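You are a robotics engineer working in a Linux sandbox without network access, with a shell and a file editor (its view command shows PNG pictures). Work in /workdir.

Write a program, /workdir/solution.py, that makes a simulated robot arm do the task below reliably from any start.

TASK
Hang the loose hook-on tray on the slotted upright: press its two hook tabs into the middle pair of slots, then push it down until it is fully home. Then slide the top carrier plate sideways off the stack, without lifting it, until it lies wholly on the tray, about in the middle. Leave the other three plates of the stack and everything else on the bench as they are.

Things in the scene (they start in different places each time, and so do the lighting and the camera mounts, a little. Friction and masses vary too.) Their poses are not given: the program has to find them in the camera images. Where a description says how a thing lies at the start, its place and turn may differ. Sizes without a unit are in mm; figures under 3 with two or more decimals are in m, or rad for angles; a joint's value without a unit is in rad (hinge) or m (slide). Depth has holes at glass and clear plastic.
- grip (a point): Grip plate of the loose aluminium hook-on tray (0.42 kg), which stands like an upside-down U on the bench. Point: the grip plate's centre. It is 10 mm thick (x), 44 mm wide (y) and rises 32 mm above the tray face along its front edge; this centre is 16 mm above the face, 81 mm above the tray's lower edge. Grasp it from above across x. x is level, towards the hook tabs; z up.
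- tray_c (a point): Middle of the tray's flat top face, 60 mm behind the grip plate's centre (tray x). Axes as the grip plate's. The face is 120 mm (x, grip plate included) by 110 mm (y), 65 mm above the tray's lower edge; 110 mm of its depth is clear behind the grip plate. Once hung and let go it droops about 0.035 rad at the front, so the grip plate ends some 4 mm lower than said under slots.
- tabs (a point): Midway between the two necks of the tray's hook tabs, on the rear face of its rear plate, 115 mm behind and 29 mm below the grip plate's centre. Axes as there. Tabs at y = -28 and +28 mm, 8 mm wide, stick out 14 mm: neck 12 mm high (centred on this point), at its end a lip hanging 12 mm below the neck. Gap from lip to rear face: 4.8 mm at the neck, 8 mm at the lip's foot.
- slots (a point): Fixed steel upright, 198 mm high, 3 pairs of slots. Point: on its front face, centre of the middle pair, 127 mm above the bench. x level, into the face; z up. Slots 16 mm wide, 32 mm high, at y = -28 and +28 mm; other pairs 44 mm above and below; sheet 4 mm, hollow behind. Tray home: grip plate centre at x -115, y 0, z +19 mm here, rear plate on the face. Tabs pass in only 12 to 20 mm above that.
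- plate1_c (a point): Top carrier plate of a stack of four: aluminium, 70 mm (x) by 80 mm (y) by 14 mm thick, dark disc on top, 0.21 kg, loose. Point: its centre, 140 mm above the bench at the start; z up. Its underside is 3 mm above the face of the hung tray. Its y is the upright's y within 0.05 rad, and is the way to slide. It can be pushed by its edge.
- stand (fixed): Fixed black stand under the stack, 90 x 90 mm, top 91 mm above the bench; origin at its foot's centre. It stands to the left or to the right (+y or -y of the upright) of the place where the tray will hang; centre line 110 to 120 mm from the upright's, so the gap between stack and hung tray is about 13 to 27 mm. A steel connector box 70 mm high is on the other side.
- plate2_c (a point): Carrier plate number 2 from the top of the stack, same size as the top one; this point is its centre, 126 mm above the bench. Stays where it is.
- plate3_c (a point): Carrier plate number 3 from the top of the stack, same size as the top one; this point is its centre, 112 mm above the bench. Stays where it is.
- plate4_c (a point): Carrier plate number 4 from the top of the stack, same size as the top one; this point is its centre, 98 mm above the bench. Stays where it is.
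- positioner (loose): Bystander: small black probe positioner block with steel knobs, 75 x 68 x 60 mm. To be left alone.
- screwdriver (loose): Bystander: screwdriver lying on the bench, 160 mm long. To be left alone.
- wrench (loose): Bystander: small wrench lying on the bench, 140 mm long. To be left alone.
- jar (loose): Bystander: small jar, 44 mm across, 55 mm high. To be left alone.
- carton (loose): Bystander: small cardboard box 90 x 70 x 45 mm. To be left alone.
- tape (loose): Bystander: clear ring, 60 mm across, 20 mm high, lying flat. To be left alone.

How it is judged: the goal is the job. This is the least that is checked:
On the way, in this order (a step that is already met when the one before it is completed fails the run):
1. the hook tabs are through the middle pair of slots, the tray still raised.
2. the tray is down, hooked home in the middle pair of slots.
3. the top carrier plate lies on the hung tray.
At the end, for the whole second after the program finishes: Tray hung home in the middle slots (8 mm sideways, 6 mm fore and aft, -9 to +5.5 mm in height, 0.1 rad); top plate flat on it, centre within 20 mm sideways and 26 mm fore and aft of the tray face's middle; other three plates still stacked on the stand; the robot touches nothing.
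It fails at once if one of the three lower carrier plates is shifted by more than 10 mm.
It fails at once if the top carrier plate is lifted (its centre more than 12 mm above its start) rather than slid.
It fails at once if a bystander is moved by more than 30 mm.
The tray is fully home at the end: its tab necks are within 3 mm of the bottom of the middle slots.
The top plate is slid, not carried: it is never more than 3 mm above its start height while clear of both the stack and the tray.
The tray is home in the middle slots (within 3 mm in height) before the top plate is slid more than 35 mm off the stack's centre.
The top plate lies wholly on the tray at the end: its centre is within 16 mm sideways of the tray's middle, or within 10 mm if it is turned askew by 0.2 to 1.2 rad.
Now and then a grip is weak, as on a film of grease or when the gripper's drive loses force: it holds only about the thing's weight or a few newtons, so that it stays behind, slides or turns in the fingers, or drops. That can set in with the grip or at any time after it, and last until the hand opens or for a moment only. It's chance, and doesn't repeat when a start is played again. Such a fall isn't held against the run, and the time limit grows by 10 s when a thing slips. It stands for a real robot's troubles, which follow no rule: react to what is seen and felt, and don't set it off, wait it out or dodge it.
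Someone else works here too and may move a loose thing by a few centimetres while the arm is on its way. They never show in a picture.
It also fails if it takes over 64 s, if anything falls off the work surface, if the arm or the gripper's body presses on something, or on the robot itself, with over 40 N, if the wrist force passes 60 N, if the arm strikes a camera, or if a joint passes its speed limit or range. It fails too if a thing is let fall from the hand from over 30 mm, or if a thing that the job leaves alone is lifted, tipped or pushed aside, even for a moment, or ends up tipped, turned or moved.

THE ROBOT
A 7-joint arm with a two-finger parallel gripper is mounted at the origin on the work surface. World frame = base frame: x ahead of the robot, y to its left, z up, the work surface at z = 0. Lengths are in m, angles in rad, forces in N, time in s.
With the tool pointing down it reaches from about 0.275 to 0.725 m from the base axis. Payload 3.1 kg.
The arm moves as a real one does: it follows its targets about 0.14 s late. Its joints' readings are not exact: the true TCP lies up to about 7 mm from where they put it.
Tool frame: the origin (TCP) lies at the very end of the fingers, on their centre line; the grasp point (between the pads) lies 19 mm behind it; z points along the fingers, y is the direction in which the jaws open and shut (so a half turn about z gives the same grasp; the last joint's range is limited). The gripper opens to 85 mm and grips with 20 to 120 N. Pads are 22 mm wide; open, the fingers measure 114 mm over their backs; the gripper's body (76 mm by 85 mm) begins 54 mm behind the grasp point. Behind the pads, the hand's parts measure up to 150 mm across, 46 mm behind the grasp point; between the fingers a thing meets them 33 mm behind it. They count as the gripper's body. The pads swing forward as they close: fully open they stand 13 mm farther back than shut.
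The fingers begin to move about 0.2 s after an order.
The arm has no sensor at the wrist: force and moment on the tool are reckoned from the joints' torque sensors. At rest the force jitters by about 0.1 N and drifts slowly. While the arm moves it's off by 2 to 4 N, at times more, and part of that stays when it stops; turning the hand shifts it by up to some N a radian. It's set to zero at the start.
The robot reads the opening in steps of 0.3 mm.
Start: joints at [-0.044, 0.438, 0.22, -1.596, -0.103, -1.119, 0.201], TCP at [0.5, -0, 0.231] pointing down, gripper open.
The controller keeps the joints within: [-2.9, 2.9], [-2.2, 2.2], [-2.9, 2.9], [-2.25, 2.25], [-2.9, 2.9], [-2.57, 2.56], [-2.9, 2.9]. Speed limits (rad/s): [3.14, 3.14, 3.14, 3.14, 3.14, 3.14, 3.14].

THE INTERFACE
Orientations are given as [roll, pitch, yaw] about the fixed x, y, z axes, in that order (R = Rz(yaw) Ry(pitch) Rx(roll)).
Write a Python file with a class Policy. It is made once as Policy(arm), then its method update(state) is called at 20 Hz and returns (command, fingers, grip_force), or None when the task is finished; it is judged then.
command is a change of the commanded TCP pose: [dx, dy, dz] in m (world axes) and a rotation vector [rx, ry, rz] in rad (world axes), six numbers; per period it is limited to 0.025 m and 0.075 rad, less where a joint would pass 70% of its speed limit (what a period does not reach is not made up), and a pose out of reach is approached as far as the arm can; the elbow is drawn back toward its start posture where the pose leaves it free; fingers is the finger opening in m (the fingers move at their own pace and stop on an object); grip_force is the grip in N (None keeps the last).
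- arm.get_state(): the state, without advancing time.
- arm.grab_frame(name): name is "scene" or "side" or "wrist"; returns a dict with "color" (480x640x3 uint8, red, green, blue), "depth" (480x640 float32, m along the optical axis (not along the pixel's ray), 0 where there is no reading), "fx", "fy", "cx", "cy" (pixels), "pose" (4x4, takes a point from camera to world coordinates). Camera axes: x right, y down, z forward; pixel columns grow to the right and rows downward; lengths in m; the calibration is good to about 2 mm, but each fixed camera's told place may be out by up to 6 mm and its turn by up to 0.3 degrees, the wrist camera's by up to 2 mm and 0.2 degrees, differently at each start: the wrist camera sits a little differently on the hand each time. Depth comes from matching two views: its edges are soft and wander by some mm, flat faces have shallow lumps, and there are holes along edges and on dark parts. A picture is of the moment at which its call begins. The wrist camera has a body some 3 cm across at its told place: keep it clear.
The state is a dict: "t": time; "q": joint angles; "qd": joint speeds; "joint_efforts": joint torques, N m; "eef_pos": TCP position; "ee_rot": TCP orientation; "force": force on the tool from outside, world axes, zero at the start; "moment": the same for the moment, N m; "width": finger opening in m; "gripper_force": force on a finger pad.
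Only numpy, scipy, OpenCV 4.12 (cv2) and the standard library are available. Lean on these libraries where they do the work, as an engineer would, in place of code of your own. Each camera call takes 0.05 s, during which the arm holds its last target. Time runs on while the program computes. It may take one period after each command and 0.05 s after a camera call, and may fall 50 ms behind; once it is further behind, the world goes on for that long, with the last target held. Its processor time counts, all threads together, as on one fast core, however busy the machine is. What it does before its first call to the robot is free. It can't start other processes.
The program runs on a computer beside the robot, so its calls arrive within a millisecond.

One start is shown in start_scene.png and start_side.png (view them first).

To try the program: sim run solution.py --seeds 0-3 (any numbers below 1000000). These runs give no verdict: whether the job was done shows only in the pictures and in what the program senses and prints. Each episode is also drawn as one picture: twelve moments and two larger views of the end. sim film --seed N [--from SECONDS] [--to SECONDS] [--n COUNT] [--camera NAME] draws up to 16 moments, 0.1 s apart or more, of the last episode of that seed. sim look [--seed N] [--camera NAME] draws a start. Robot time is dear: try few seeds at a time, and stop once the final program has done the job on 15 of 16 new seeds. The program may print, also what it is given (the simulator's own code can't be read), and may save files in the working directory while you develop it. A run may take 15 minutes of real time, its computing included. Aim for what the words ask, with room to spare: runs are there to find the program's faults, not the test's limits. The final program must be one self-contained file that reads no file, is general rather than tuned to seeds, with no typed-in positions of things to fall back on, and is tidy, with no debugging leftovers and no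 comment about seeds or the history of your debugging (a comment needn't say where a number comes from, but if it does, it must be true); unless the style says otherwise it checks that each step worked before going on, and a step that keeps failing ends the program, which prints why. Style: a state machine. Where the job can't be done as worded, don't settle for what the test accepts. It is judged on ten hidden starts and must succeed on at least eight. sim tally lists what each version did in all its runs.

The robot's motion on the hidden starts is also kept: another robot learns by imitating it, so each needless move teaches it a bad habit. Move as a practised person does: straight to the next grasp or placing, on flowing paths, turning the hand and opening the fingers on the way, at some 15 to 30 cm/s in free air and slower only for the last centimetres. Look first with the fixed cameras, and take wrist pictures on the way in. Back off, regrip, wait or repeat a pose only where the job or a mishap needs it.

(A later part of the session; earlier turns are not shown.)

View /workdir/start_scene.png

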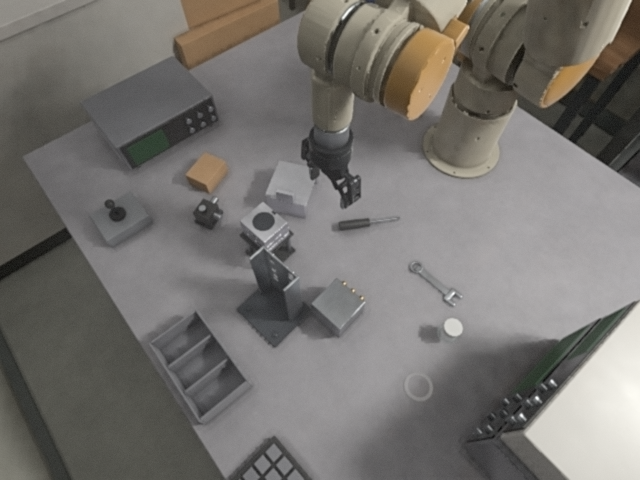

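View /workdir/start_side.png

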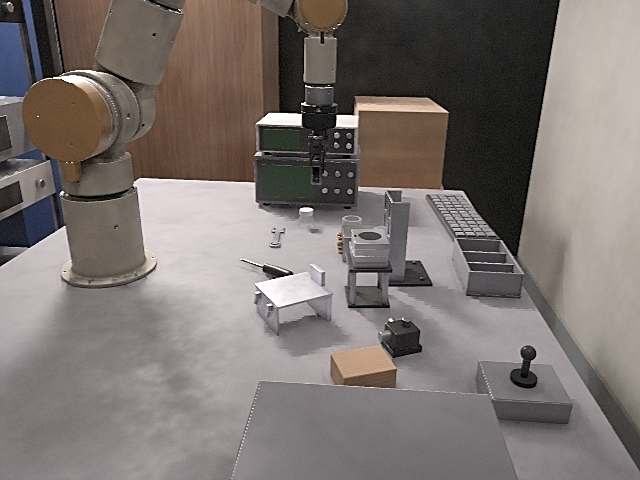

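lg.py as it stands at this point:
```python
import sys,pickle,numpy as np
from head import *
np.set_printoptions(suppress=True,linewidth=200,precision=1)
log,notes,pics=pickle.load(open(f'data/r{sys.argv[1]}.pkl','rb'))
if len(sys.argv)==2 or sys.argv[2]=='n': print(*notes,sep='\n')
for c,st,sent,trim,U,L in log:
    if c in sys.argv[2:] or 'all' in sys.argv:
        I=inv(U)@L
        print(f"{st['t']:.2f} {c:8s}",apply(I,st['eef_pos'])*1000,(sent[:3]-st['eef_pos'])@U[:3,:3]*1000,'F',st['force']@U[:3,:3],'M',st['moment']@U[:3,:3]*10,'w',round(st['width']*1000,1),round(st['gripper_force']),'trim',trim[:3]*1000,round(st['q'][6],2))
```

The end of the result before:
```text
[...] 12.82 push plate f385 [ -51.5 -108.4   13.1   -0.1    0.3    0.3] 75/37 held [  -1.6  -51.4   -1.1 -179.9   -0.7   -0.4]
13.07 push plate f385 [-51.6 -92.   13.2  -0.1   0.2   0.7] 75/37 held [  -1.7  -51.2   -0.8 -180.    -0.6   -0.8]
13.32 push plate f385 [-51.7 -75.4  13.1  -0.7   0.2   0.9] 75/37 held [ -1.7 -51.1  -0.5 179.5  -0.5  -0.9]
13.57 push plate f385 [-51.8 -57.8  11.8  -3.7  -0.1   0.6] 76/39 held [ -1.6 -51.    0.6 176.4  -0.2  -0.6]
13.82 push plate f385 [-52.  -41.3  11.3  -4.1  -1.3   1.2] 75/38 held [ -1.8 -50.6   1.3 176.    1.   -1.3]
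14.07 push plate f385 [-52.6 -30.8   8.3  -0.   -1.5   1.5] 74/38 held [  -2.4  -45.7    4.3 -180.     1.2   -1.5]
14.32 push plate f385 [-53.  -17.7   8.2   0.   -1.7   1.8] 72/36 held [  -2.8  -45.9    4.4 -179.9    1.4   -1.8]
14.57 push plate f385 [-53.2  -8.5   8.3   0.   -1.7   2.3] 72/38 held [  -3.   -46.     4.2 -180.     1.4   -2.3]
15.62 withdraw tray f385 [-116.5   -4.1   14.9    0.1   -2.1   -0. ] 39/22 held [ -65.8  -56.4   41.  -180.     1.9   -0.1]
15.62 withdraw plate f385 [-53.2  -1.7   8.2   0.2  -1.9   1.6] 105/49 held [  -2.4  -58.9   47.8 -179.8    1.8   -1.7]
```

View /workdir/pics/film_14_0.png

```bash
cd /workdir; python3 lg.py 9010 grasp line_up insert seat release; python3 lg.py 1803 line_up insert seat release push
```

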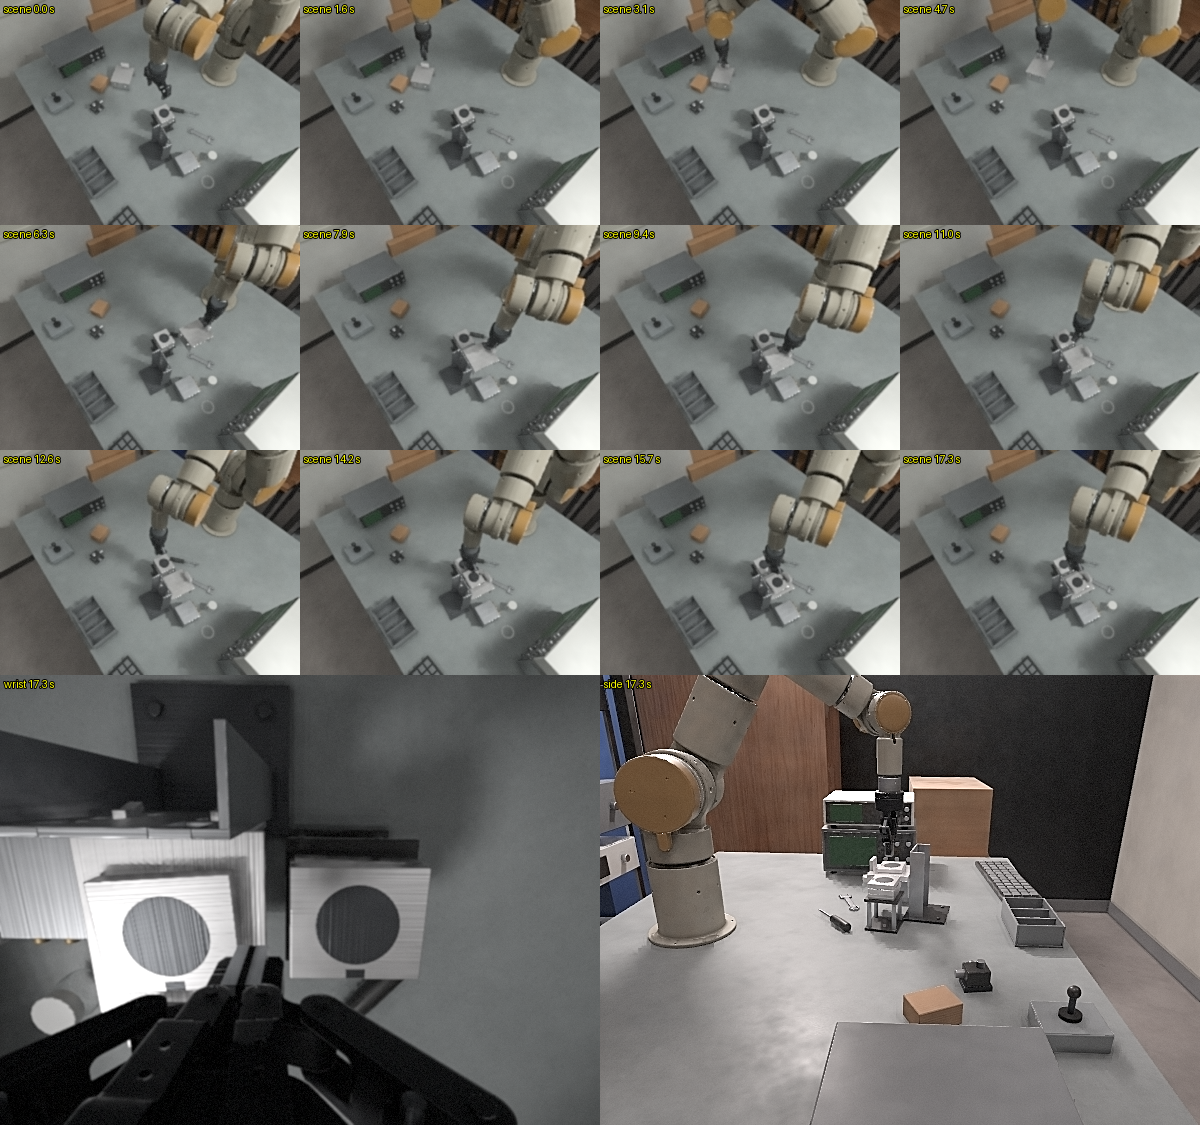

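```text
2.73 grasp    [ -33.5 -508.8  -36.8] [ -3.5  -0.2 -19.2] F [ 2.3 -2.  -2.3] M [-3.9 -3.1 -1.4] w 48.0 0 trim [-0.4 -0.2 -0.7] 0.41
2.78 grasp    [ -33.8 -508.6  -43. ] [ -3.2  -0.4 -13. ] F [ 2.2 -1.  -2.4] M [-1.9 -2.4 -0.9] w 48.0 0 trim [-0.4 -0.2 -0.7] 0.41
2.83 grasp    [ -34.1 -508.5  -47.7] [-2.8 -0.6 -8.3] F [ 2.2 -1.7 -1.3] M [-3.  -3.1 -1.2] w 48.0 0 trim [-0.4 -0.2 -0.7] 0.41
2.88 grasp    [ -34.3 -508.4  -50.4] [-2.6 -0.7 -5.6] F [ 2.2 -1.9 -1.5] M [-3.1 -3.5 -1.3] w 48.0 0 trim [-0.4 -0.2 -0.7] 0.41
2.93 grasp    [ -34.  -508.6  -51.2] [-2.9 -0.5 -4.8] F [ 2.8 -1.4 -1.1] M [-2.3 -4.2 -1.3] w 48.0 0 trim [-0.4 -0.2 -0.7] 0.41
2.98 grasp    [ -33.4 -509.1  -51.1] [-3.5 -0.  -4.9] F [ 2.7 -1.2 -0.3] M [-2.  -4.  -1.1] w 42.2 0 trim [-0.4 -0.2 -0.7] 0.41
3.03 grasp    [ -33.2 -509.2  -51.4] [-3.7  0.1 -4.6] F [ 3.3 -1.3 -1. ] M [-1.8 -4.7 -1.1] w 34.8 0 trim [-0.4 -0.2 -0.7] 0.42
3.08 grasp    [ -33.5 -509.   -52. ] [-3.4 -0.1 -4. ] F [ 3.7 -0.8 -1.5] M [-1.4 -5.7 -1.2] w 27.1 0 trim [-0.4 -0.2 -0.7] 0.42
3.13 grasp    [ -33.7 -508.9  -52.3] [-3.2 -0.2 -3.7] F [ 3.6 -1.1 -1.3] M [-2.1 -5.7 -1.4] w 19.7 0 trim [-0.4 -0.2 -0.7] 0.42
3.18 grasp    [ -33.9 -508.9  -52.7] [-3.1 -0.3 -3.3] F [ 3.9 -1.4 -1.1] M [-2.3 -5.9 -1.4] w 12.3 0 trim [-0.4 -0.2 -0.7] 0.42
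6.53 line_up  [-250.7  -26.9   41.8] [-1.3 20.4 -7.6] F [ 2.7 -5.  -5.4] M [-8.2 -2.3 -2. ] w 8.0 101 trim [-0.4 -0.2 -0.7] 2.45
6.58 line_up  [-250.4  -20.9   41.7] [ 1.8 17.  -7.7] F [ 2.1 -3.5 -5.2] M [-5.8 -1.2 -1.4] w 8.0 101 trim [-0.4 -0.2 -0.7] 2.46
6.63 line_up  [-249.7  -15.6   41.6] [ 6.2 13.4 -7.9] F [ 1.9 -3.9 -4.7] M [-6.7 -1.2 -1.5] w 8.0 101 trim [-0.4 -0.2 -0.8] 2.47
6.68 line_up  [-248.5  -11.    41.2] [11.5  9.3 -7.9] F [ 1.6 -2.7 -5.5] M [-4.5 -0.1 -1.1] w 8.0 101 trim [-0.4 -0.2 -0.8] 2.48
6.73 line_up  [-246.3   -7.3   40.6] [17.   5.6 -7.7] F [ 2.9 -3.8 -6. ] M [-5.7 -2.  -1.2] w 8.0 101 trim [-0.5 -0.1 -0.8] 2.48
6.78 line_up  [-243.5   -3.7   39.8] [22.8  2.  -7.5] F [-0.5 -3.7 -5.8] M [-6.3  2.6 -1.7] w 8.0 101 trim [-0.4 -0.1 -0.8] 2.48
6.83 line_up  [-238.6   -1.1   39.2] [27.3 -0.6 -7.3] F [ 0.1 -2.4 -6.9] M [-4.   2.  -1.2] w 8.0 101 trim [-0.4 -0.1 -0.8] 2.47
6.88 line_up  [-231.7   -0.4   38.4] [30.2 -1.2 -7.2] F [ 1.5 -2.3 -5.8] M [-3.5 -0.4 -0.8] w 8.0 101 trim [-0.4 -0.1 -0.8] 2.47
6.93 line_up  [-223.8   -0.5   37.8] [32.3 -1.2 -7. ] F [ 1.6 -3.3 -4.9] M [-5.4 -0.7 -1.2] w 8.0 101 trim [-0.4 -0.1 -0.8] 2.45
6.98 line_up  [-215.1   -0.7   37.2] [33.4 -1.  -7. ] F [ 0.6 -4.2 -5.7] M [-6.6  1.3 -1.7] w 8.0 101 trim [-0.4 -0.1 -0.8] 2.44
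7.03 line_up  [-205.7   -0.8   36.6] [33.6 -0.9 -6.9] F [ 2.6 -5.7 -7.3] M [-8.6 -0.8 -2. ] w 8.0 101 trim [-0.4 -0.1 -0.8] 2.43
7.08 line_up  [-196.    -0.8   36. ] [32.7 -0.9 -6.7] F [ 2.  -4.1 -5.7] M [-6.6 -0.7 -1.6] w 8.0 101 trim [-0.4 -0.1 -0.8] 2.42
7.13 line_up  [-186.6   -4.4   37.5] [30.9 -0.1 -6.7] F [ 1.9 -3.2 -4.5] M [-5.1 -1.5 -1. ] w 8.0 101 trim [-0.4 -0.1 -0.8] 2.4
7.23 line_up  [-168.    -4.2   36.2] [19.3  0.4 -6. ] F [ 6.3 -2.3 -6.5] M [-3.6 -6.8 -0.6] w 8.0 101 trim [-0.4 -0.1 -0.8] 2.38
7.28 line_up  [-162.5   -4.6   35.7] [19.2  1.6 -6.3] F [ 4.5 -4.3 -6.5] M [-6.6 -4.6 -1.1] w 8.0 101 trim [-0.4 -0.1 -0.8] 2.38
7.33 line_up  [-157.5   -4.4   35.4] [18.1  2.2 -6.8] F [ 2.3 -5.1 -6.4] M [-8.2 -1.4 -1.8] w 8.0 101 trim [-0.4 -0.1 -0.8] 2.37
7.38 line_up  [-151.4   -4.2   34.8] [13.8  2.5 -6.6] F [ 3.8 -5.6 -6. ] M [-8.5 -3.6 -1.8] w 8.0 101 trim [-0.4 -0.1 -0.8] 2.37
7.43 line_up  [-145.1   -3.5   34.2] [ 7.6  2.  -6.1] F [ 4.9 -6.1 -6.4] M [-9.7 -5.1 -2.1] w 8.0 101 trim [-0.4 -0.1 -0.8] 2.37
7.48 insert   [-140.    -2.6   33.4] [ 2.8  1.  -5.3] F [ 6.  -4.9 -6.4] M [-7.8 -6.6 -1.5] w 8.0 101 trim [-0.4 -0.1 -0.9] 2.37
7.58 insert   [-135.5   -1.4   32.1] [-1.1 -0.1 -4. ] F [ 5.4 -3.2 -6.1] M [-4.8 -6.1 -0.7] w 8.0 101 trim [-0.5 -0.1 -0.9] 2.38
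7.63 insert   [-135.4   -1.3   32. ] [-0.2 -0.2 -3.8] F [ 4.7 -3.1 -6. ] M [-4.5 -5.1 -0.6] w 8.0 101 trim [-0.5 -0.1 -1. ] 2.38
7.68 insert   [-135.3   -1.4   32.1] [ 1.1 -0.2 -4. ] F [ 4.2 -3.2 -5.9] M [-4.5 -4.8 -0.5] w 8.0 101 trim [-0.6 -0.1 -1.3] 2.38
7.73 insert   [-134.7   -1.3   32.4] [ 2.2 -0.2 -4.2] F [ 4.4 -2.7 -6.3] M [-3.9 -4.6 -0.4] w 8.0 101 trim [-0.7 -0.1 -1.6] 2.38
7.78 insert   [-133.6   -1.2   32.7] [ 3.  -0.4 -4.4] F [ 4.4 -2.3 -6.7] M [-3.1 -4.6 -0.2] w 8.0 101 trim [-0.9 -0.1 -2. ] 2.38
7.83 insert   [-132.1   -1.    32.8] [ 3.6 -0.6 -4.6] F [ 4.4 -2.9 -5.3] M [-4.2 -5.2 -0.5] w 8.0 101 trim [-0.9 -0.1 -2. ] 2.38
7.88 insert   [-130.5   -1.    32.6] [ 4.1 -0.6 -4.4] F [ 4.5 -3.4 -5.2] M [-4.7 -5.3 -0.6] w 8.0 101 trim [-0.9 -0.1 -2. ] 2.38
7.93 insert   [-128.8   -1.2   32.3] [ 4.7 -0.3 -4.1] F [ 5.  -2.9 -6.3] M [-4.2 -5.6 -0.5] w 8.0 101 trim [-0.9 -0.1 -2. ] 2.38
7.98 insert   [-126.9   -1.5   32. ] [ 5.  -0.  -3.8] F [ 4.1 -4.  -5.6] M [-6.  -4.6 -1. ] w 8.0 101 trim [-0.9 -0.1 -2. ] 2.38
8.03 insert   [-124.8   -1.7   31.8] [ 5.1  0.1 -3.6] F [ 4.1 -3.7 -5.5] M [-5.2 -4.9 -0.8] w 8.0 101 trim [-0.9 -0.1 -2. ] 2.37
8.08 insert   [-122.5   -1.7   31.7] [ 4.9  0.1 -3.5] F [ 4.5 -2.8 -5.4] M [-4.3 -5.  -0.5] w 8.0 101 trim [-0.9 -0.1 -2. ] 2.37
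8.13 insert   [-120.1   -1.6   31.7] [ 4.4  0.  -3.5] F [ 4.2 -3.2 -5.5] M [-4.8 -4.6 -0.7] w 8.0 101 trim [-0.9 -0.1 -2. ] 2.37
8.18 insert   [-117.9   -1.6   31.7] [ 3.9 -0.  -3.5] F [ 4.1 -3.7 -5.2] M [-5.5 -4.6 -0.9] w 8.0 101 trim [-0.9 -0.1 -2. ] 2.37
8.23 insert   [-115.8   -1.6   31.7] [ 3.2 -0.  -3.4] F [ 3.3 -4.4 -4.5] M [-7.2 -3.4 -1.5] w 8.0 101 trim [-0.9 -0.1 -2. ] 2.37
8.28 insert   [-113.8   -1.6   31.6] [ 2.3  0.  -3.4] F [ 2.9 -4.3 -4.5] M [-6.8 -3.  -1.4] w 8.0 101 trim [-0.9 -0.1 -2. ] 2.37
8.33 insert   [-112.5   -1.8   31.5] [ 1.7  0.2 -3.3] F [-1.2 -5.3 -2.6] M [-8.   5.9  0.2] w 8.0 101 trim [-0.9 -0.1 -2. ] 2.36
8.38 seat     [-110.9    0.8   31.1] [ 0.   0.  -0.2] F [-4.9 -5.1 -3. ] M [-8.4 12.8  0.8] w 8.0 101 trim [-0.9 -0.1 -2. ] 2.36
8.48 seat     [-110.5    0.5   30.5] [-0.4  0.3 -0.4] F [-8.4 -5.2 -2.6] M [-7.8 21.   2.8] w 8.0 102 trim [-0.9 -0.1 -2. ] 2.36
8.53 seat     [-110.4    0.3   30.8] [-0.5  0.5 -1.6] F [-6.  -3.6 -4.4] M [-4.7 16.4  3.3] w 8.0 101 trim [-0.9 -0.1 -2. ] 2.36
8.58 seat     [-110.3    0.2   31.7] [-0.7  0.6 -4. ] F [-5.9 -3.8 -5.3] M [-6.2 18.   2.5] w 8.0 101 trim [-0.9 -0.1 -2. ] 2.36
8.63 seat     [-110.2    0.2   32.3] [-0.7  0.6 -6.2] F [-7.1 -4.8 -5.3] M [-7.8 21.   2.2] w 8.0 101 trim [-0.9 -0.1 -2. ] 2.36
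8.68 seat     [-110.3    0.2   31.9] [-0.6  0.6 -7.7] F [-8.  -5.1 -3.9] M [-7.3 20.3  2.3] w 8.0 102 trim [-0.9 -0.1 -2. ] 2.36
8.73 seat     [-110.3    0.2   31.3] [-0.6  0.6 -9.1] F [-7.3 -4.6 -3.1] M [-6.7 19.1  2.4] w 8.0 102 trim [-0.9 -0.1 -2. ] 2.37
8.78 seat     [-110.3    0.1   30.5] [ -0.6   0.6 -10.3] F [-6.3 -4.3 -3.3] M [-6.  16.7  2.5] w 8.0 102 trim [-0.9 -0.1 -2. ] 2.37
8.83 seat     [-110.3    0.1   29.3] [ -0.6   0.7 -11.2] F [-8.7 -5.  -3. ] M [-7.  21.6  2.7] w 8.0 102 trim [-0.9 -0.1 -2. ] 2.37
8.88 seat     [-110.2    0.5   27.7] [ -0.6   0.2 -11.5] F [-9.8 -4.5 -3. ] M [-6.4 24.   3.1] w 8.0 102 trim [-0.9 -0.1 -2. ] 2.37
8.93 seat     [-110.2    0.9   25.8] [ -0.7  -0.1 -11.4] F [-9.7 -4.7 -2.9] M [-6.6 23.   2.9] w 8.0 102 trim [-0.9 -0.1 -2. ] 2.37
8.98 seat     [-110.2    0.9   23.7] [ -0.7  -0.1 -11. ] F [-9.3 -5.5 -2.5] M [-7.7 22.4  2.6] w 8.0 102 trim [-0.9 -0.1 -2. ] 2.37
9.03 seat     [-110.2    0.9   21.6] [ -0.6  -0.1 -10.3] F [-9.3 -6.2 -3. ] M [-9.  22.7  2. ] w 8.0 102 trim [-0.9 -0.1 -2. ] 2.37
9.08 seat     [-110.2    1.    19.7] [-0.6 -0.2 -9.5] F [-10.   -6.3  -3.2] M [-9.4 23.5  1.8] w 8.0 102 trim [-0.9 -0.1 -2. ] 2.37
9.13 seat     [-110.2    1.    18. ] [-0.6 -0.2 -8.4] F [-9.4 -5.7 -3.4] M [-8.4 22.7  2. ] w 8.0 102 trim [-0.9 -0.1 -2. ] 2.37
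9.18 seat     [-110.2    1.1   16.4] [-0.6 -0.3 -7.1] F [-8.8 -5.6 -2.9] M [-8.1 21.1  2.1] w 8.0 102 trim [-0.9 -0.1 -2. ] 2.37
9.23 seat     [-110.2    1.2   15.1] [-0.6 -0.3 -5.8] F [-8.8 -5.8 -3. ] M [-8.6 21.   1.7] w 8.0 102 trim [-0.9 -0.1 -2. ] 2.37
9.28 seat     [-110.3    1.1   14.2] [-0.5 -0.2 -4.9] F [-10.4  -5.8   0.7] M [-8.3 21.3  2.3] w 8.0 102 trim [-0.9 -0.1 -2. ] 2.37
9.33 seat     [-110.4    0.9   13.8] [-0.4 -0.1 -4.5] F [-11.4  -5.6   2.2] M [-7.7 22.   2.8] w 8.0 102 trim [-0.9 -0.1 -2. ] 2.37
9.38 release  [-110.5    0.9   13.5] [0. 0. 0.] F [-11.6  -5.5   2.5] M [-7.7 22.2  2.8] w 8.0 102 trim [-0.9 -0.1 -2. ] 2.38
9.48 release  [-110.6    0.9   13.4] [0.  0.  0.2] F [-11.9  -6.    3.1] M [-8.1 22.4  2.8] w 8.0 103 trim [-0.9 -0.1 -2. ] 2.38
9.53 release  [-110.5    0.8   13.4] [0.  0.1 0.1] F [-10.   -5.6   1.2] M [-6.7 18.9  2.7] w 8.0 102 trim [-0.9 -0.1 -2. ] 2.38
9.58 release  [-110.4    0.8   14.3] [-0.1  0.1 -0.7] F [-7.5 -4.5 -0.2] M [-5.3 15.4  1.8] w 8.0 102 trim [-0.9 -0.1 -2. ] 2.38
9.63 release  [-110.3    1.    15.3] [-0.3 -0.1 -1.7] F [-7.8 -5.5 -2.1] M [-8.2 18.6  1. ] w 8.0 102 trim [-0.9 -0.1 -2. ] 2.38
9.68 release  [-108.5    1.4   16.1] [-2.  -0.6 -2.6] F [ 1.1 -7.2 -0.6] M [-11.6  -2.1  -2.4] w 13.9 0 trim [-0.9 -0.1 -2. ] 2.38
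9.73 release  [-106.8    1.4   17. ] [-3.8 -0.5 -2.1] F [ 2.4 -7.3 -1.2] M [-11.2  -2.4  -2.2] w 21.3 1 trim [-0.9 -0.1 -2. ] 2.38
9.78 release  [-106.2    1.4   17.2] [-4.3 -0.5  1.4] F [ 3.1 -6.8  0. ] M [-11.1  -4.7  -2.5] w 28.6 0 trim [-0.9 -0.1 -2. ] 2.38
9.83 release  [-106.7    0.8   17.1] [-3.9  0.1  6.8] F [ 3.1 -6.8  0.2] M [-10.6  -5.5  -2. ] w 29.9 0 trim [-0.9 -0.1 -2. ] 2.38
9.88 release  [-107.4    0.3   17.2] [-3.2  0.6 13. ] F [ 3.2 -6.6  0.2] M [-10.8  -5.4  -2.2] w 29.9 0 trim [-0.9 -0.1 -2. ] 2.38
9.93 release  [-108.6   -0.4   17.8] [-1.9  1.3 19.1] F [ 2.5 -6.7  0. ] M [-11.4  -5.4  -2.2] w 29.9 0 trim [-0.9 -0.1 -2. ] 2.38
9.98 release  [-109.2   -1.    20.9] [-1.4  1.9 22.2] F [ 2.6 -7.7 -1.2] M [-12.5  -5.3  -2.4] w 29.9 0 trim [-0.9 -0.1 -2. ] 2.38
6.22 line_up  [-250.4  -28.5   43. ] [ 0.7 24.4 -7. ] F [ 0.3  4.9 -5.1] M [-0.1  2.2  1.3] w 7.7 101 trim [-0.3 -0.2 -0.6] -1.1
6.28 line_up  [-250.5  -21.7   43.2] [ 4.4 21.  -7.5] F [-1.4  4.2 -5.7] M [-1.4  4.4  1.1] w 7.7 101 trim [-0.3 -0.2 -0.6] -1.1
6.33 line_up  [-248.7  -14.1   43.4] [ 8.  15.8 -8. ] F [-0.2  6.9 -5. ] M [1.9 2.7 1.7] w 7.7 101 trim [-0.3 -0.2 -0.6] -1.1
6.38 line_up  [-246.    -7.7   43.2] [12.1 10.7 -8.3] F [-0.8  5.9 -5.5] M [1.7 2.9 1.4] w 7.7 101 trim [-0.3 -0.2 -0.6] -1.1
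6.42 line_up  [-242.9   -3.6   42.9] [17.   6.8 -8.4] F [ 0.3  6.7 -4.3] M [2.1 2.4 1.3] w 7.7 101 trim [-0.3 -0.2 -0.7] -1.09
6.47 line_up  [-239.2   -1.1   42.1] [22.1  4.3 -8.2] F [ 1.1  4.8 -5.6] M [ 0.1  3.7 -0.7] w 7.7 101 trim [-0.3 -0.2 -0.7] -1.09
6.53 line_up  [-233.7    0.8   41.3] [26.1  2.5 -8. ] F [ 1.6  4.1 -4.8] M [ 1.   2.8 -0.9] w 7.7 101 trim [-0.3 -0.2 -0.7] -1.08
6.58 line_up  [-226.8    2.1   40.7] [29.1  1.2 -7.9] F [ 2.3  6.2 -5.4] M [ 0.5  2.6 -1.3] w 7.7 101 trim [-0.3 -0.2 -0.7] -1.08
6.62 line_up  [-218.8    2.7   40.1] [31.   0.6 -7.9] F [ 2.3  4.9 -3.9] M [ 1.6  2.  -1.1] w 7.7 101 trim [-0.3 -0.2 -0.7] -1.08
6.67 line_up  [-209.9    2.8   39.5] [32.   0.5 -7.8] F [ 1.4  5.2 -3.8] M [ 1.3  1.9 -0.2] w 7.7 101 trim [-0.3 -0.2 -0.7] -1.08
6.72 line_up  [-200.6    2.9   38.8] [31.9  0.4 -7.7] F [ 1.6  4.3 -4.6] M [ 0.3  1.9 -0.4] w 7.7 101 trim [-0.3 -0.2 -0.7] -1.08
6.78 line_up  [-193.6    6.    39.5] [31.  -0.2 -7.5] F [ 1.6  5.  -4.1] M [ 1.5  1.6 -0.2] w 7.7 101 trim [-0.3 -0.2 -0.7] -1.08
6.88 line_up  [-175.2    5.6   37.9] [20.4 -0.3 -6.5] F [ 5.2  5.2 -5. ] M [ 0.1 -2.1 -0.6] w 7.7 101 trim [-0.3 -0.2 -0.7] -1.09
6.92 line_up  [-169.6    6.    37.2] [21.5 -1.4 -6.6] F [ 3.1  4.7 -5.7] M [-0.5  1.8 -1.5] w 7.7 101 trim [-0.3 -0.2 -0.7] -1.09
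6.97 line_up  [-164.3    6.5   36.9] [21.2 -2.6 -6.9] F [ 2.7  6.  -3.7] M [ 2.1  2.  -1.7] w 7.7 101 trim [-0.3 -0.2 -0.7] -1.09
7.03 line_up  [-157.7    6.3   36.3] [17.5 -2.9 -6.7] F [ 2.6  4.2 -4.3] M [ 1.1  2.  -1.7] w 7.7 101 trim [-0.3 -0.2 -0.7] -1.09
7.08 line_up  [-150.4    5.7   35.7] [10.8 -2.5 -6.2] F [ 2.3  2.9 -5. ] M [-0.7  0.9 -0.5] w 7.7 101 trim [-0.3 -0.2 -0.7] -1.1
7.12 insert   [-144.4    4.7   34.7] [ 4.8 -2.2 -5.4] F [ 1.9  3.6 -3.9] M [0.8 0.2 0.4] w 7.7 101 trim [-0.3 -0.2 -0.7] -1.1
7.22 insert   [-138.1    3.8   33.2] [-0.7 -1.2 -3.7] F [ 1.8  3.1 -5.1] M [-0.2  0.5  0.3] w 7.7 101 trim [-0.3 -0.2 -0.7] -1.1
7.28 insert   [-137.7    3.8   33.1] [-0.  -1.  -3.5] F [ 0.6  3.7 -5. ] M [0.4 2.1 0.5] w 7.7 101 trim [-0.3 -0.2 -0.8] -1.11
7.33 insert   [-137.3    3.7   33.4] [ 1.1 -0.7 -3.7] F [-0.2  5.1 -4.6] M [2.3 2.5 1.1] w 7.7 101 trim [-0.4 -0.3 -0.9] -1.11
7.38 insert   [-136.4    1.9   34.1] [ 1.9  1.3 -4.3] F [ 0.4  3.8 -3.7] M [1.7 2.  0.3] w 7.7 101 trim [-0.5 -0.2 -1.2] -1.11
7.42 insert   [-135.    -0.4   34.6] [ 2.5  3.6 -4.8] F [-0.4  2.6 -4.1] M [-0.8  2.1  1. ] w 7.7 101 trim [-0.7 -0.  -1.6] -1.11
7.47 insert   [-133.6   -0.9   34.8] [ 3.1  4.1 -5. ] F [-0.7  3.5 -4.7] M [-1.   2.4  1.5] w 7.7 101 trim [-0.7 -0.  -1.6] -1.11
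7.53 insert   [-132.    -0.2   34.7] [ 3.7  3.4 -4.9] F [-0.9  4.6 -4. ] M [1.2 2.2 1.7] w 7.7 101 trim [-0.7 -0.  -1.6] -1.11
7.58 insert   [-130.3    0.7   34.4] [ 4.2  2.4 -4.5] F [-0.2  4.7 -3.9] M [1.6 2.  1.3] w 7.7 101 trim [-0.7 -0.  -1.6] -1.11
7.62 insert   [-128.5    1.5   34. ] [ 4.8  1.7 -4.2] F [ 0.7  4.9 -5.1] M [1.  2.2 0.6] w 7.7 101 trim [-0.7 -0.  -1.6] -1.12
7.67 insert   [-126.6    1.9   33.7] [ 5.   1.3 -3.9] F [ 1.2  4.3 -4.6] M [ 1.1  1.9 -0.1] w 7.7 101 trim [-0.7 -0.  -1.6] -1.12
7.72 insert   [-124.5    1.9   33.7] [ 4.9  1.3 -3.8] F [ 1.9  4.2 -4. ] M [ 1.5  1.5 -0.4] w 7.7 101 trim [-0.7 -0.  -1.6] -1.12
7.78 insert   [-122.2    1.8   33.6] [ 4.6  1.4 -3.8] F [ 2.2  4.3 -3.2] M [ 1.9  1.2 -0.6] w 7.7 101 trim [-0.7 -0.  -1.6] -1.12
7.83 insert   [-119.9    1.8   33.6] [ 4.   1.4 -3.8] F [ 1.8  4.4 -3.3] M [ 1.6  1.3 -0.2] w 7.7 101 trim [-0.7 -0.  -1.6] -1.12
7.88 insert   [-117.8    1.8   33.6] [ 3.3  1.4 -3.8] F [ 2.4  4.  -4.1] M [ 1.2  1.2 -0.8] w 7.7 101 trim [-0.7 -0.  -1.6] -1.12
7.92 insert   [-115.8    1.8   33.6] [ 2.4  1.3 -3.8] F [ 1.4  3.6 -4.2] M [ 1.   1.5 -0.2] w 7.7 101 trim [-0.7 -0.  -1.6] -1.13
7.97 insert   [-114.5    1.8   33.5] [ 1.7  1.4 -3.7] F [-0.8  2.4 -2.3] M [1.1 8.9 0.4] w 7.7 101 trim [-0.7 -0.  -1.6] -1.13
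8.03 insert   [-114.4    1.6   33.1] [ 1.9  1.6 -3.3] F [-5.1  3.  -2.2] M [ 1.6 17.1  0.7] w 7.7 101 trim [-0.7 -0.  -1.6] -1.13
8.07 seat     [-114.2    1.7   32.5] [ 0.   0.  -0.2] F [-8.5  4.1 -1.1] M [ 3.2 23.8  0.9] w 7.7 102 trim [-0.7 -0.  -1.6] -1.13
8.18 seat     [-114.1    1.3   32. ] [-0.1  0.4 -0.4] F [-11.9   4.8  -0.4] M [ 4.8 31.5 -0.1] w 7.7 102 trim [-0.7 -0.  -1.6] -1.13
8.22 seat     [-114.1    1.3   32.2] [-0.1  0.4 -1.7] F [-9.9  5.5 -2.4] M [ 5.3 27.9 -0.8] w 7.7 101 trim [-0.7 -0.  -1.6] -1.14
8.28 seat     [-113.9    1.3   33.1] [-0.3  0.4 -4. ] F [-7.1  3.1 -4.8] M [ 0.6 23.2 -0.8] w 7.7 101 trim [-0.7 -0.  -1.6] -1.14
8.32 seat     [-113.9    1.6   33.8] [-0.3  0.1 -6.3] F [-7.5  2.2 -3.9] M [-1.1 24.6 -1.7] w 7.7 101 trim [-0.7 -0.  -1.6] -1.14
8.38 seat     [-114.     1.6   33.8] [-0.3  0.1 -8.1] F [-8.2  3.1 -3. ] M [ 0.8 24.6 -1.1] w 7.7 101 trim [-0.7 -0.  -1.6] -1.15
8.43 seat     [-114.1    1.2   33.1] [-0.1  0.5 -9.4] F [-7.2  5.7 -2.4] M [ 5.7 19.8 -0.5] w 7.7 101 trim [-0.7 -0.  -1.6] -1.15
8.47 seat     [-114.1   -0.2   32. ] [ -0.1   1.9 -10.4] F [-3.6  5.2 -2.4] M [ 4.3 12.6 -0.1] w 7.7 101 trim [-0.7 -0.  -1.6] -1.15
8.53 seat     [-114.2   -1.4   30.5] [  0.    3.  -10.9] F [-6.5  8.1 -1.3] M [11.1 17.7  1.7] w 7.7 102 trim [-0.7 -0.  -1.6] -1.15
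8.57 seat     [-114.1   -1.    28.7] [ -0.1   2.7 -11.1] F [-6.9  6.2 -1.9] M [ 6.4 18.1  0.4] w 7.7 101 trim [-0.7 -0.  -1.6] -1.15
8.62 seat     [-114.1   -1.    27. ] [ -0.1   2.7 -11.2] F [-9.1  7.5 -0.5] M [ 8.8 22.5  1.7] w 7.7 102 trim [-0.7 -0.  -1.6] -1.15
8.68 seat     [-114.1   -1.    25.1] [ -0.1   2.7 -11. ] F [-10.5   6.6  -0.7] M [ 8.  24.6  1.6] w 7.7 102 trim [-0.7 -0.  -1.6] -1.15
8.72 seat     [-114.1   -1.    23.3] [ -0.1   2.7 -10.5] F [-11.7   7.   -1.1] M [ 7.1 27.7  1.8] w 7.7 102 trim [-0.7 -0.  -1.6] -1.16
8.78 seat     [-114.    -1.    21.6] [-0.1  2.7 -9.8] F [-12.6   7.7  -1. ] M [ 7.9 30.2  1.8] w 7.7 102 trim [-0.7 -0.  -1.6] -1.16
8.82 seat     [-114.    -1.    19.9] [-0.1  2.7 -8.9] F [-14.2   7.1  -0.2] M [ 7.6 32.   2.5] w 7.7 102 trim [-0.7 -0.  -1.6] -1.16
8.88 seat     [-114.    -1.    18.4] [-0.1  2.7 -7.6] F [-13.9   7.4   0.2] M [ 8.2 31.4  2.5] w 7.7 102 trim [-0.7 -0.  -1.6] -1.16
8.93 seat     [-114.   -1.   17.] [-0.1  2.7 -6.2] F [-13.6   7.2  -0.2] M [ 7.6 30.4  2.2] w 7.7 102 trim [-0.7 -0.  -1.6] -1.16
8.97 seat     [-114.1   -1.    16. ] [ 0.   2.7 -5.3] F [-14.6   8.2   0.5] M [ 7.9 30.7  2.3] w 7.7 102 trim [-0.7 -0.  -1.6] -1.16
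9.03 seat     [-114.2   -1.    15.6] [ 0.1  2.6 -4.8] F [-14.4   7.5   1.9] M [ 7.2 29.7  1.9] w 7.7 102 trim [-0.7 -0.  -1.6] -1.16
9.07 release  [-114.4   -1.    15.3] [0. 0. 0.] F [-13.9   7.5   2.6] M [ 7.3 27.9  1.6] w 7.7 102 trim [-0.7 -0.  -1.6] -1.16
9.18 release  [-114.4   -1.    15. ] [ 0.1 -0.   0.3] F [-11.7   7.1   3.1] M [ 7.  23.   1.2] w 7.7 102 trim [-0.7 -0.  -1.6] -1.16
9.22 release  [-114.4   -0.9   15.1] [ 0.  -0.1  0.2] F [-10.9   5.9   1.5] M [ 3.3 22.3  0.3] w 7.7 102 trim [-0.7 -0.  -1.6] -1.16
9.28 release  [-114.3   -1.    16. ] [-0.1  0.  -0.8] F [-8.6  6.9 -2.4] M [ 3.3 19.5  0.4] w 7.7 102 trim [-0.7 -0.  -1.6] -1.17
9.32 release  [-114.    -1.2   17.5] [-0.4  0.2 -2.2] F [-8.4  7.8 -3.6] M [ 5.7 22.8  0.5] w 7.7 101 trim [-0.7 -0.  -1.6] -1.17
9.38 release  [-112.2   -1.    18.4] [-2.2  0.1 -3.1] F [-1.5  4.7 -1. ] M [1.5 2.6 0.6] w 13.6 1 trim [-0.7 -0.  -1.6] -1.18
9.43 release  [-110.6   -1.1   19.6] [-3.8  0.1 -3. ] F [-1.4  4.3 -2.8] M [-0.3  5.3  0.8] w 20.9 2 trim [-0.7 -0.  -1.6] -1.18
9.47 release  [-109.6   -0.2   19.9] [-4.8 -0.7  0.4] F [2.7 4.7 0.1] M [ 0.5 -1.5 -0. ] w 28.3 0 trim [-0.7 -0.  -1.6] -1.18
9.53 release  [-110.2    0.3   20. ] [-4.2 -1.3  5.7] F [ 0.8  4.8 -0.3] M [0.7 0.  0. ] w 29.9 0 trim [-0.7 -0.  -1.6] -1.18
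9.57 release  [-110.9    0.1   20.3] [-3.5 -1.1 11.7] F [2.1 5.4 0.5] M [ 1.2 -0.8 -0.3] w 29.9 0 trim [-0.7 -0.  -1.6] -1.18
9.62 release  [-112.2   -0.7   20.9] [-2.3 -0.3 17.7] F [2.  4.7 0.6] M [ 1.2 -0.8 -0.4] w 29.9 0 trim [-0.7 -0.  -1.6] -1.18
9.68 release  [-113.5   -0.9   22.7] [-0.9 -0.  22.2] F [ 2.4  5.3 -1.4] M [ 1.  -0.5 -0.8] w 29.9 0 trim [-0.7 -0.  -1.6] -1.18
12.07 push     [ -49.  -180.3   24.1] [ -2.1   0.8 -13.6] F [ 1.7 -0.4  0.5] M [-0.4 -1.   0.2] w 0.0 0 trim [-1.2 -0.  -2.4] 0.02
12.12 push     [ -49.1 -180.4   19.6] [-1.9  1.5 -9.1] F [ 1.6 -0.1 -0. ] M [-0.3 -0.7  0.6] w 0.0 0 trim [-1.2 -0.  -2.5] 0.03
12.18 push     [ -49.2 -180.5   16.2] [-1.8  2.5 -5.7] F [ 1.7  0.2 -0.8] M [ 0.  -0.1  0.9] w 0.0 0 trim [-1.3  0.  -2.7] 0.03
12.22 push     [ -49.2 -180.5   14.3] [-1.8  3.8 -3.8] F [1.2 0.8 0.2] M [ 0.  -0.5  1.3] w 0.0 0 trim [-1.4  0.  -2.8] 0.03
12.28 push     [ -49.  -180.4   13.6] [-2.   5.2 -3.1] F [1.1 0.6 0.5] M [-0.2 -0.6  1.1] w 0.0 0 trim [-1.5  0.1 -3.1] 0.03
12.32 push     [ -48.6 -179.8   13.2] [-2.4  6.6 -2.7] F [1.5 0.1 1.4] M [-0.4 -1.   0.7] w 0.0 0 trim [-1.7  0.2 -3.3] 0.03
12.38 push     [ -48.8 -178.7   12.2] [-2.2  7.7 -1.6] F [0.7 0.1 0.6] M [-0.2 -0.6  0.7] w 0.0 0 trim [-1.9  0.4 -3.4] 0.04
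12.43 push     [ -49.3 -177.2   11.1] [-1.7  8.7 -0.5] F [0.8 0.6 1.5] M [-0.2 -1.3  0.8] w 0.0 0 trim [-2.1  0.5 -3.4] 0.04
12.47 push     [ -49.8 -176.    10.2] [-1.2 10.1  0.4] F [1.  0.9 2.1] M [-0.2 -1.7  1. ] w 0.0 0 trim [-2.2  0.7 -3.4] 0.04
12.53 push     [ -50.4 -175.     9.3] [-0.5 12.   1.3] F [0.8 1.  2.1] M [-0.4 -2.   1.2] w 0.0 0 trim [-2.3  1.  -3.3] 0.05
12.57 push     [ -51.5 -173.8    9. ] [-0.1 14.2  1.4] F [0.5 1.1 2.1] M [-0.7 -1.8  1.5] w 0.0 0 trim [-2.3  1.2 -3.3] 0.05
12.68 push     [ -50.9 -168.9   10.7] [-0.6 12.7 -0.3] F [0.9 1.9 2.9] M [-1.1 -2.2  2.2] w -0.0 0 trim [-2.4  1.4 -3.3] 0.06
12.72 push     [ -50.4 -165.6   11.4] [-1.1 13.  -1. ] F [0.1 1.4 2. ] M [-0.7 -1.4  1.4] w -0.0 0 trim [-2.5  1.6 -3.3] 0.07
12.78 push     [ -50.2 -162.8   11.9] [-1.4 13.9 -1.5] F [-0.4  1.   1.3] M [-1.2 -0.9  1.4] w -0.0 0 trim [-2.5  1.7 -3.4] 0.07
12.82 push     [ -50.1 -159.7   12.2] [-1.5 14.6 -1.8] F [0.4 0.4 1. ] M [-1.5 -0.7  1.3] w -0.0 0 trim [-2.6  1.8 -3.4] 0.08
12.93 push     [ -50.  -151.4   12.3] [-1.6 10.3 -1.9] F [ 1.4  1.1 -0.1] M [-0.1 -0.   1.4] w -0.0 0 trim [-2.6  1.9 -3.4] 0.09
12.97 push     [ -49.9 -148.    12.3] [-1.7 11.  -1.9] F [2.  1.  0.3] M [-0.1 -0.6  1.3] w -0.0 0 trim [-2.6  1.9 -3.5] 0.09
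13.03 push     [ -49.9 -145.9   12.3] [-1.6 13.  -1.9] F [ 1.1 -0.8  0.9] M [-1.6 -0.9  0.3] w -0.0 0 trim [-2.6  1.9 -3.5] 0.1
13.07 push     [ -50.  -143.2   12.5] [-1.6 14.6 -2. ] F [ 1.2 -0.5  0.3] M [-1.7 -0.4  0.8] w -0.0 0 trim [-2.7  1.9 -3.5] 0.1
13.18 push     [ -50.  -134.9   12.5] [-1.6 10.6 -2. ] F [0.1 0.1 0.5] M [-0.6 -0.2  0.1] w -0.0 0 trim [-2.7  2.  -3.5] 0.12
13.22 push     [ -49.9 -131.4   12.5] [-1.7 11.4 -2. ] F [0.4 1.  0.8] M [-0.3 -0.6  0.8] w -0.0 0 trim [-2.7  2.  -3.5] 0.12
13.28 push     [ -50.  -129.2   12.5] [-1.7 13.6 -2. ] F [1.4 0.3 1.1] M [-1.4 -0.9  1.5] w -0.0 0 trim [-2.7  2.  -3.5] 0.13
13.32 push     [ -50.  -126.5   12.7] [-1.7 15.2 -2.1] F [ 2.  -0.1  1.3] M [-1.8 -0.8  1.5] w -0.0 0 trim [-2.7  2.  -3.6] 0.13
13.43 push     [ -50.  -117.8   12.7] [-1.7 10.9 -2.1] F [1.9 0.3 2.4] M [-1.  -1.2  0.9] w -0.0 1 trim [-2.7  2.  -3.6] 0.15
13.47 push     [ -50.  -114.    12.6] [-1.7 11.4 -2. ] F [2.1 2.  1.7] M [ 0.2 -1.6  2. ] w -0.0 0 trim [-2.7  2.  -3.6] 0.15
13.53 push     [ -50.1 -111.6   12.4] [-1.5 13.2 -1.8] F [2.6 0.8 1.2] M [-0.9 -1.5  1.9] w -0.0 0 trim [-2.8  2.1 -3.6] 0.16
13.57 push     [ -50.2 -108.8   12.5] [-1.4 14.6 -1.8] F [ 1.5 -0.3  0.3] M [-1.6 -0.5  1.2] w -0.0 0 trim [-2.8  2.1 -3.6] 0.16
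13.68 push     [ -50.2 -100.2   12.4] [-1.5 10.1 -1.8] F [2.1 1.2 0.4] M [ 0.1 -0.5  1.5] w -0.0 0 trim [-2.8  2.1 -3.6] 0.18
13.72 push     [-50.2 -96.6  12.4] [-1.5 10.5 -1.8] F [ 1.6  2.7 -0.9] M [0.8 0.4 2.2] w -0.0 0 trim [-2.8  2.1 -3.6] 0.18
13.78 push     [-50.2 -94.5  12.5] [-1.5 12.2 -1.8] F [ 2.6  1.1 -1.4] M [-0.3  0.8  2.1] w -0.0 0 trim [-2.8  2.1 -3.6] 0.19
13.82 push     [-50.2 -91.9  12.7] [-1.5 13.4 -1.9] F [ 2.7  1.  -1.7] M [-0.7  0.7  2.4] w -0.0 0 trim [-2.8  2.1 -3.6] 0.19
13.93 push     [-50.2 -83.7  12.6] [-1.5  8.7 -1.8] F [ 1.   2.7 -2.5] M [1.3 2.  1.9] w 0.0 0 trim [-2.8  2.1 -3.7] 0.21
13.97 push     [-50.2 -80.6  12.5] [-1.5  8.9 -1.8] F [ 1.5  3.  -0.9] M [1.4 0.9 2.2] w -0.0 0 trim [-2.9  2.2 -3.7] 0.21
14.03 push     [-50.3 -78.8  12.5] [-1.4 10.3 -1.8] F [ 1.2  1.1 -1.3] M [-0.3  0.9  1.8] w -0.0 0 trim [-2.9  2.2 -3.7] 0.22
14.07 push     [-50.3 -76.5  12.6] [-1.4 11.  -1.8] F [ 1.1  1.3 -0.5] M [-1.   0.3  2.2] w -0.0 0 trim [-2.9  2.2 -3.7] 0.22
14.18 push     [-50.3 -69.6  12.6] [-1.4  6.8 -1.8] F [1.7 1.7 0.3] M [-0.2  0.   1.9] w -0.0 0 trim [-2.9  2.2 -3.7] 0.23
14.22 push     [-50.3 -66.9  12.5] [-1.5  6.5 -1.8] F [2.7 2.  0.2] M [ 0.  -0.5  2.3] w -0.0 0 trim [-3.   2.3 -3.8] 0.24
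14.28 push     [-50.3 -65.4  12.6] [-1.5  7.2 -1.8] F [1.5 1.3 0.2] M [-0.9 -0.2  2. ] w -0.0 0 trim [-3.   2.3 -3.8] 0.24
14.32 push     [-50.3 -63.6  12.6] [-1.5  7.4 -1.8] F [ 1.2  0.6 -0.1] M [-1.1  0.2  1.6] w -0.0 0 trim [-3.   2.3 -3.9] 0.24
14.43 push     [-50.3 -58.4  12.6] [-1.5  3.8 -1.7] F [ 0.9  1.2 -0.5] M [-0.3  0.9  1.6] w -0.0 0 trim [-3.1  2.3 -3.9] 0.25
14.47 push     [-50.3 -56.5  12.5] [-1.5  3.2 -1.7] F [ 0.2  1.4 -0.6] M [-0.1  1.   1.3] w -0.0 0 trim [-3.2  2.3 -4. ] 0.25
14.53 push     [-50.3 -55.5  12.5] [-1.5  3.1 -1.7] F [ 0.1  1.1 -0.7] M [-0.6  1.3  1.6] w -0.0 0 trim [-3.2  2.3 -4.1] 0.26
14.57 push     [-50.2 -54.5  12.6] [-1.6  2.6 -1.7] F [ 0.8  0.9 -0.4] M [-0.9  1.   1.7] w -0.0 0 trim [-3.3  2.3 -4.2] 0.26
14.68 push     [-50.3 -51.6  12.4] [-1.5  0.  -1.5] F [ 1.1  1.8 -0.3] M [-0.4  0.5  2.2] w -0.0 0 trim [-3.4  2.3 -4.3] 0.27
14.72 push     [-50.3 -50.7  12.3] [-1.5 -0.9 -1.4] F [1.3 1.5 0.1] M [-0.4  0.2  1.9] w -0.0 0 trim [-3.5  2.1 -4.4] 0.27
14.78 push     [-50.3 -50.4  12.2] [-1.5 -1.2 -1.3] F [1.2 1.2 0.1] M [-0.6  0.5  1.8] w -0.0 0 trim [-3.7  2.  -4.6] 0.27
```

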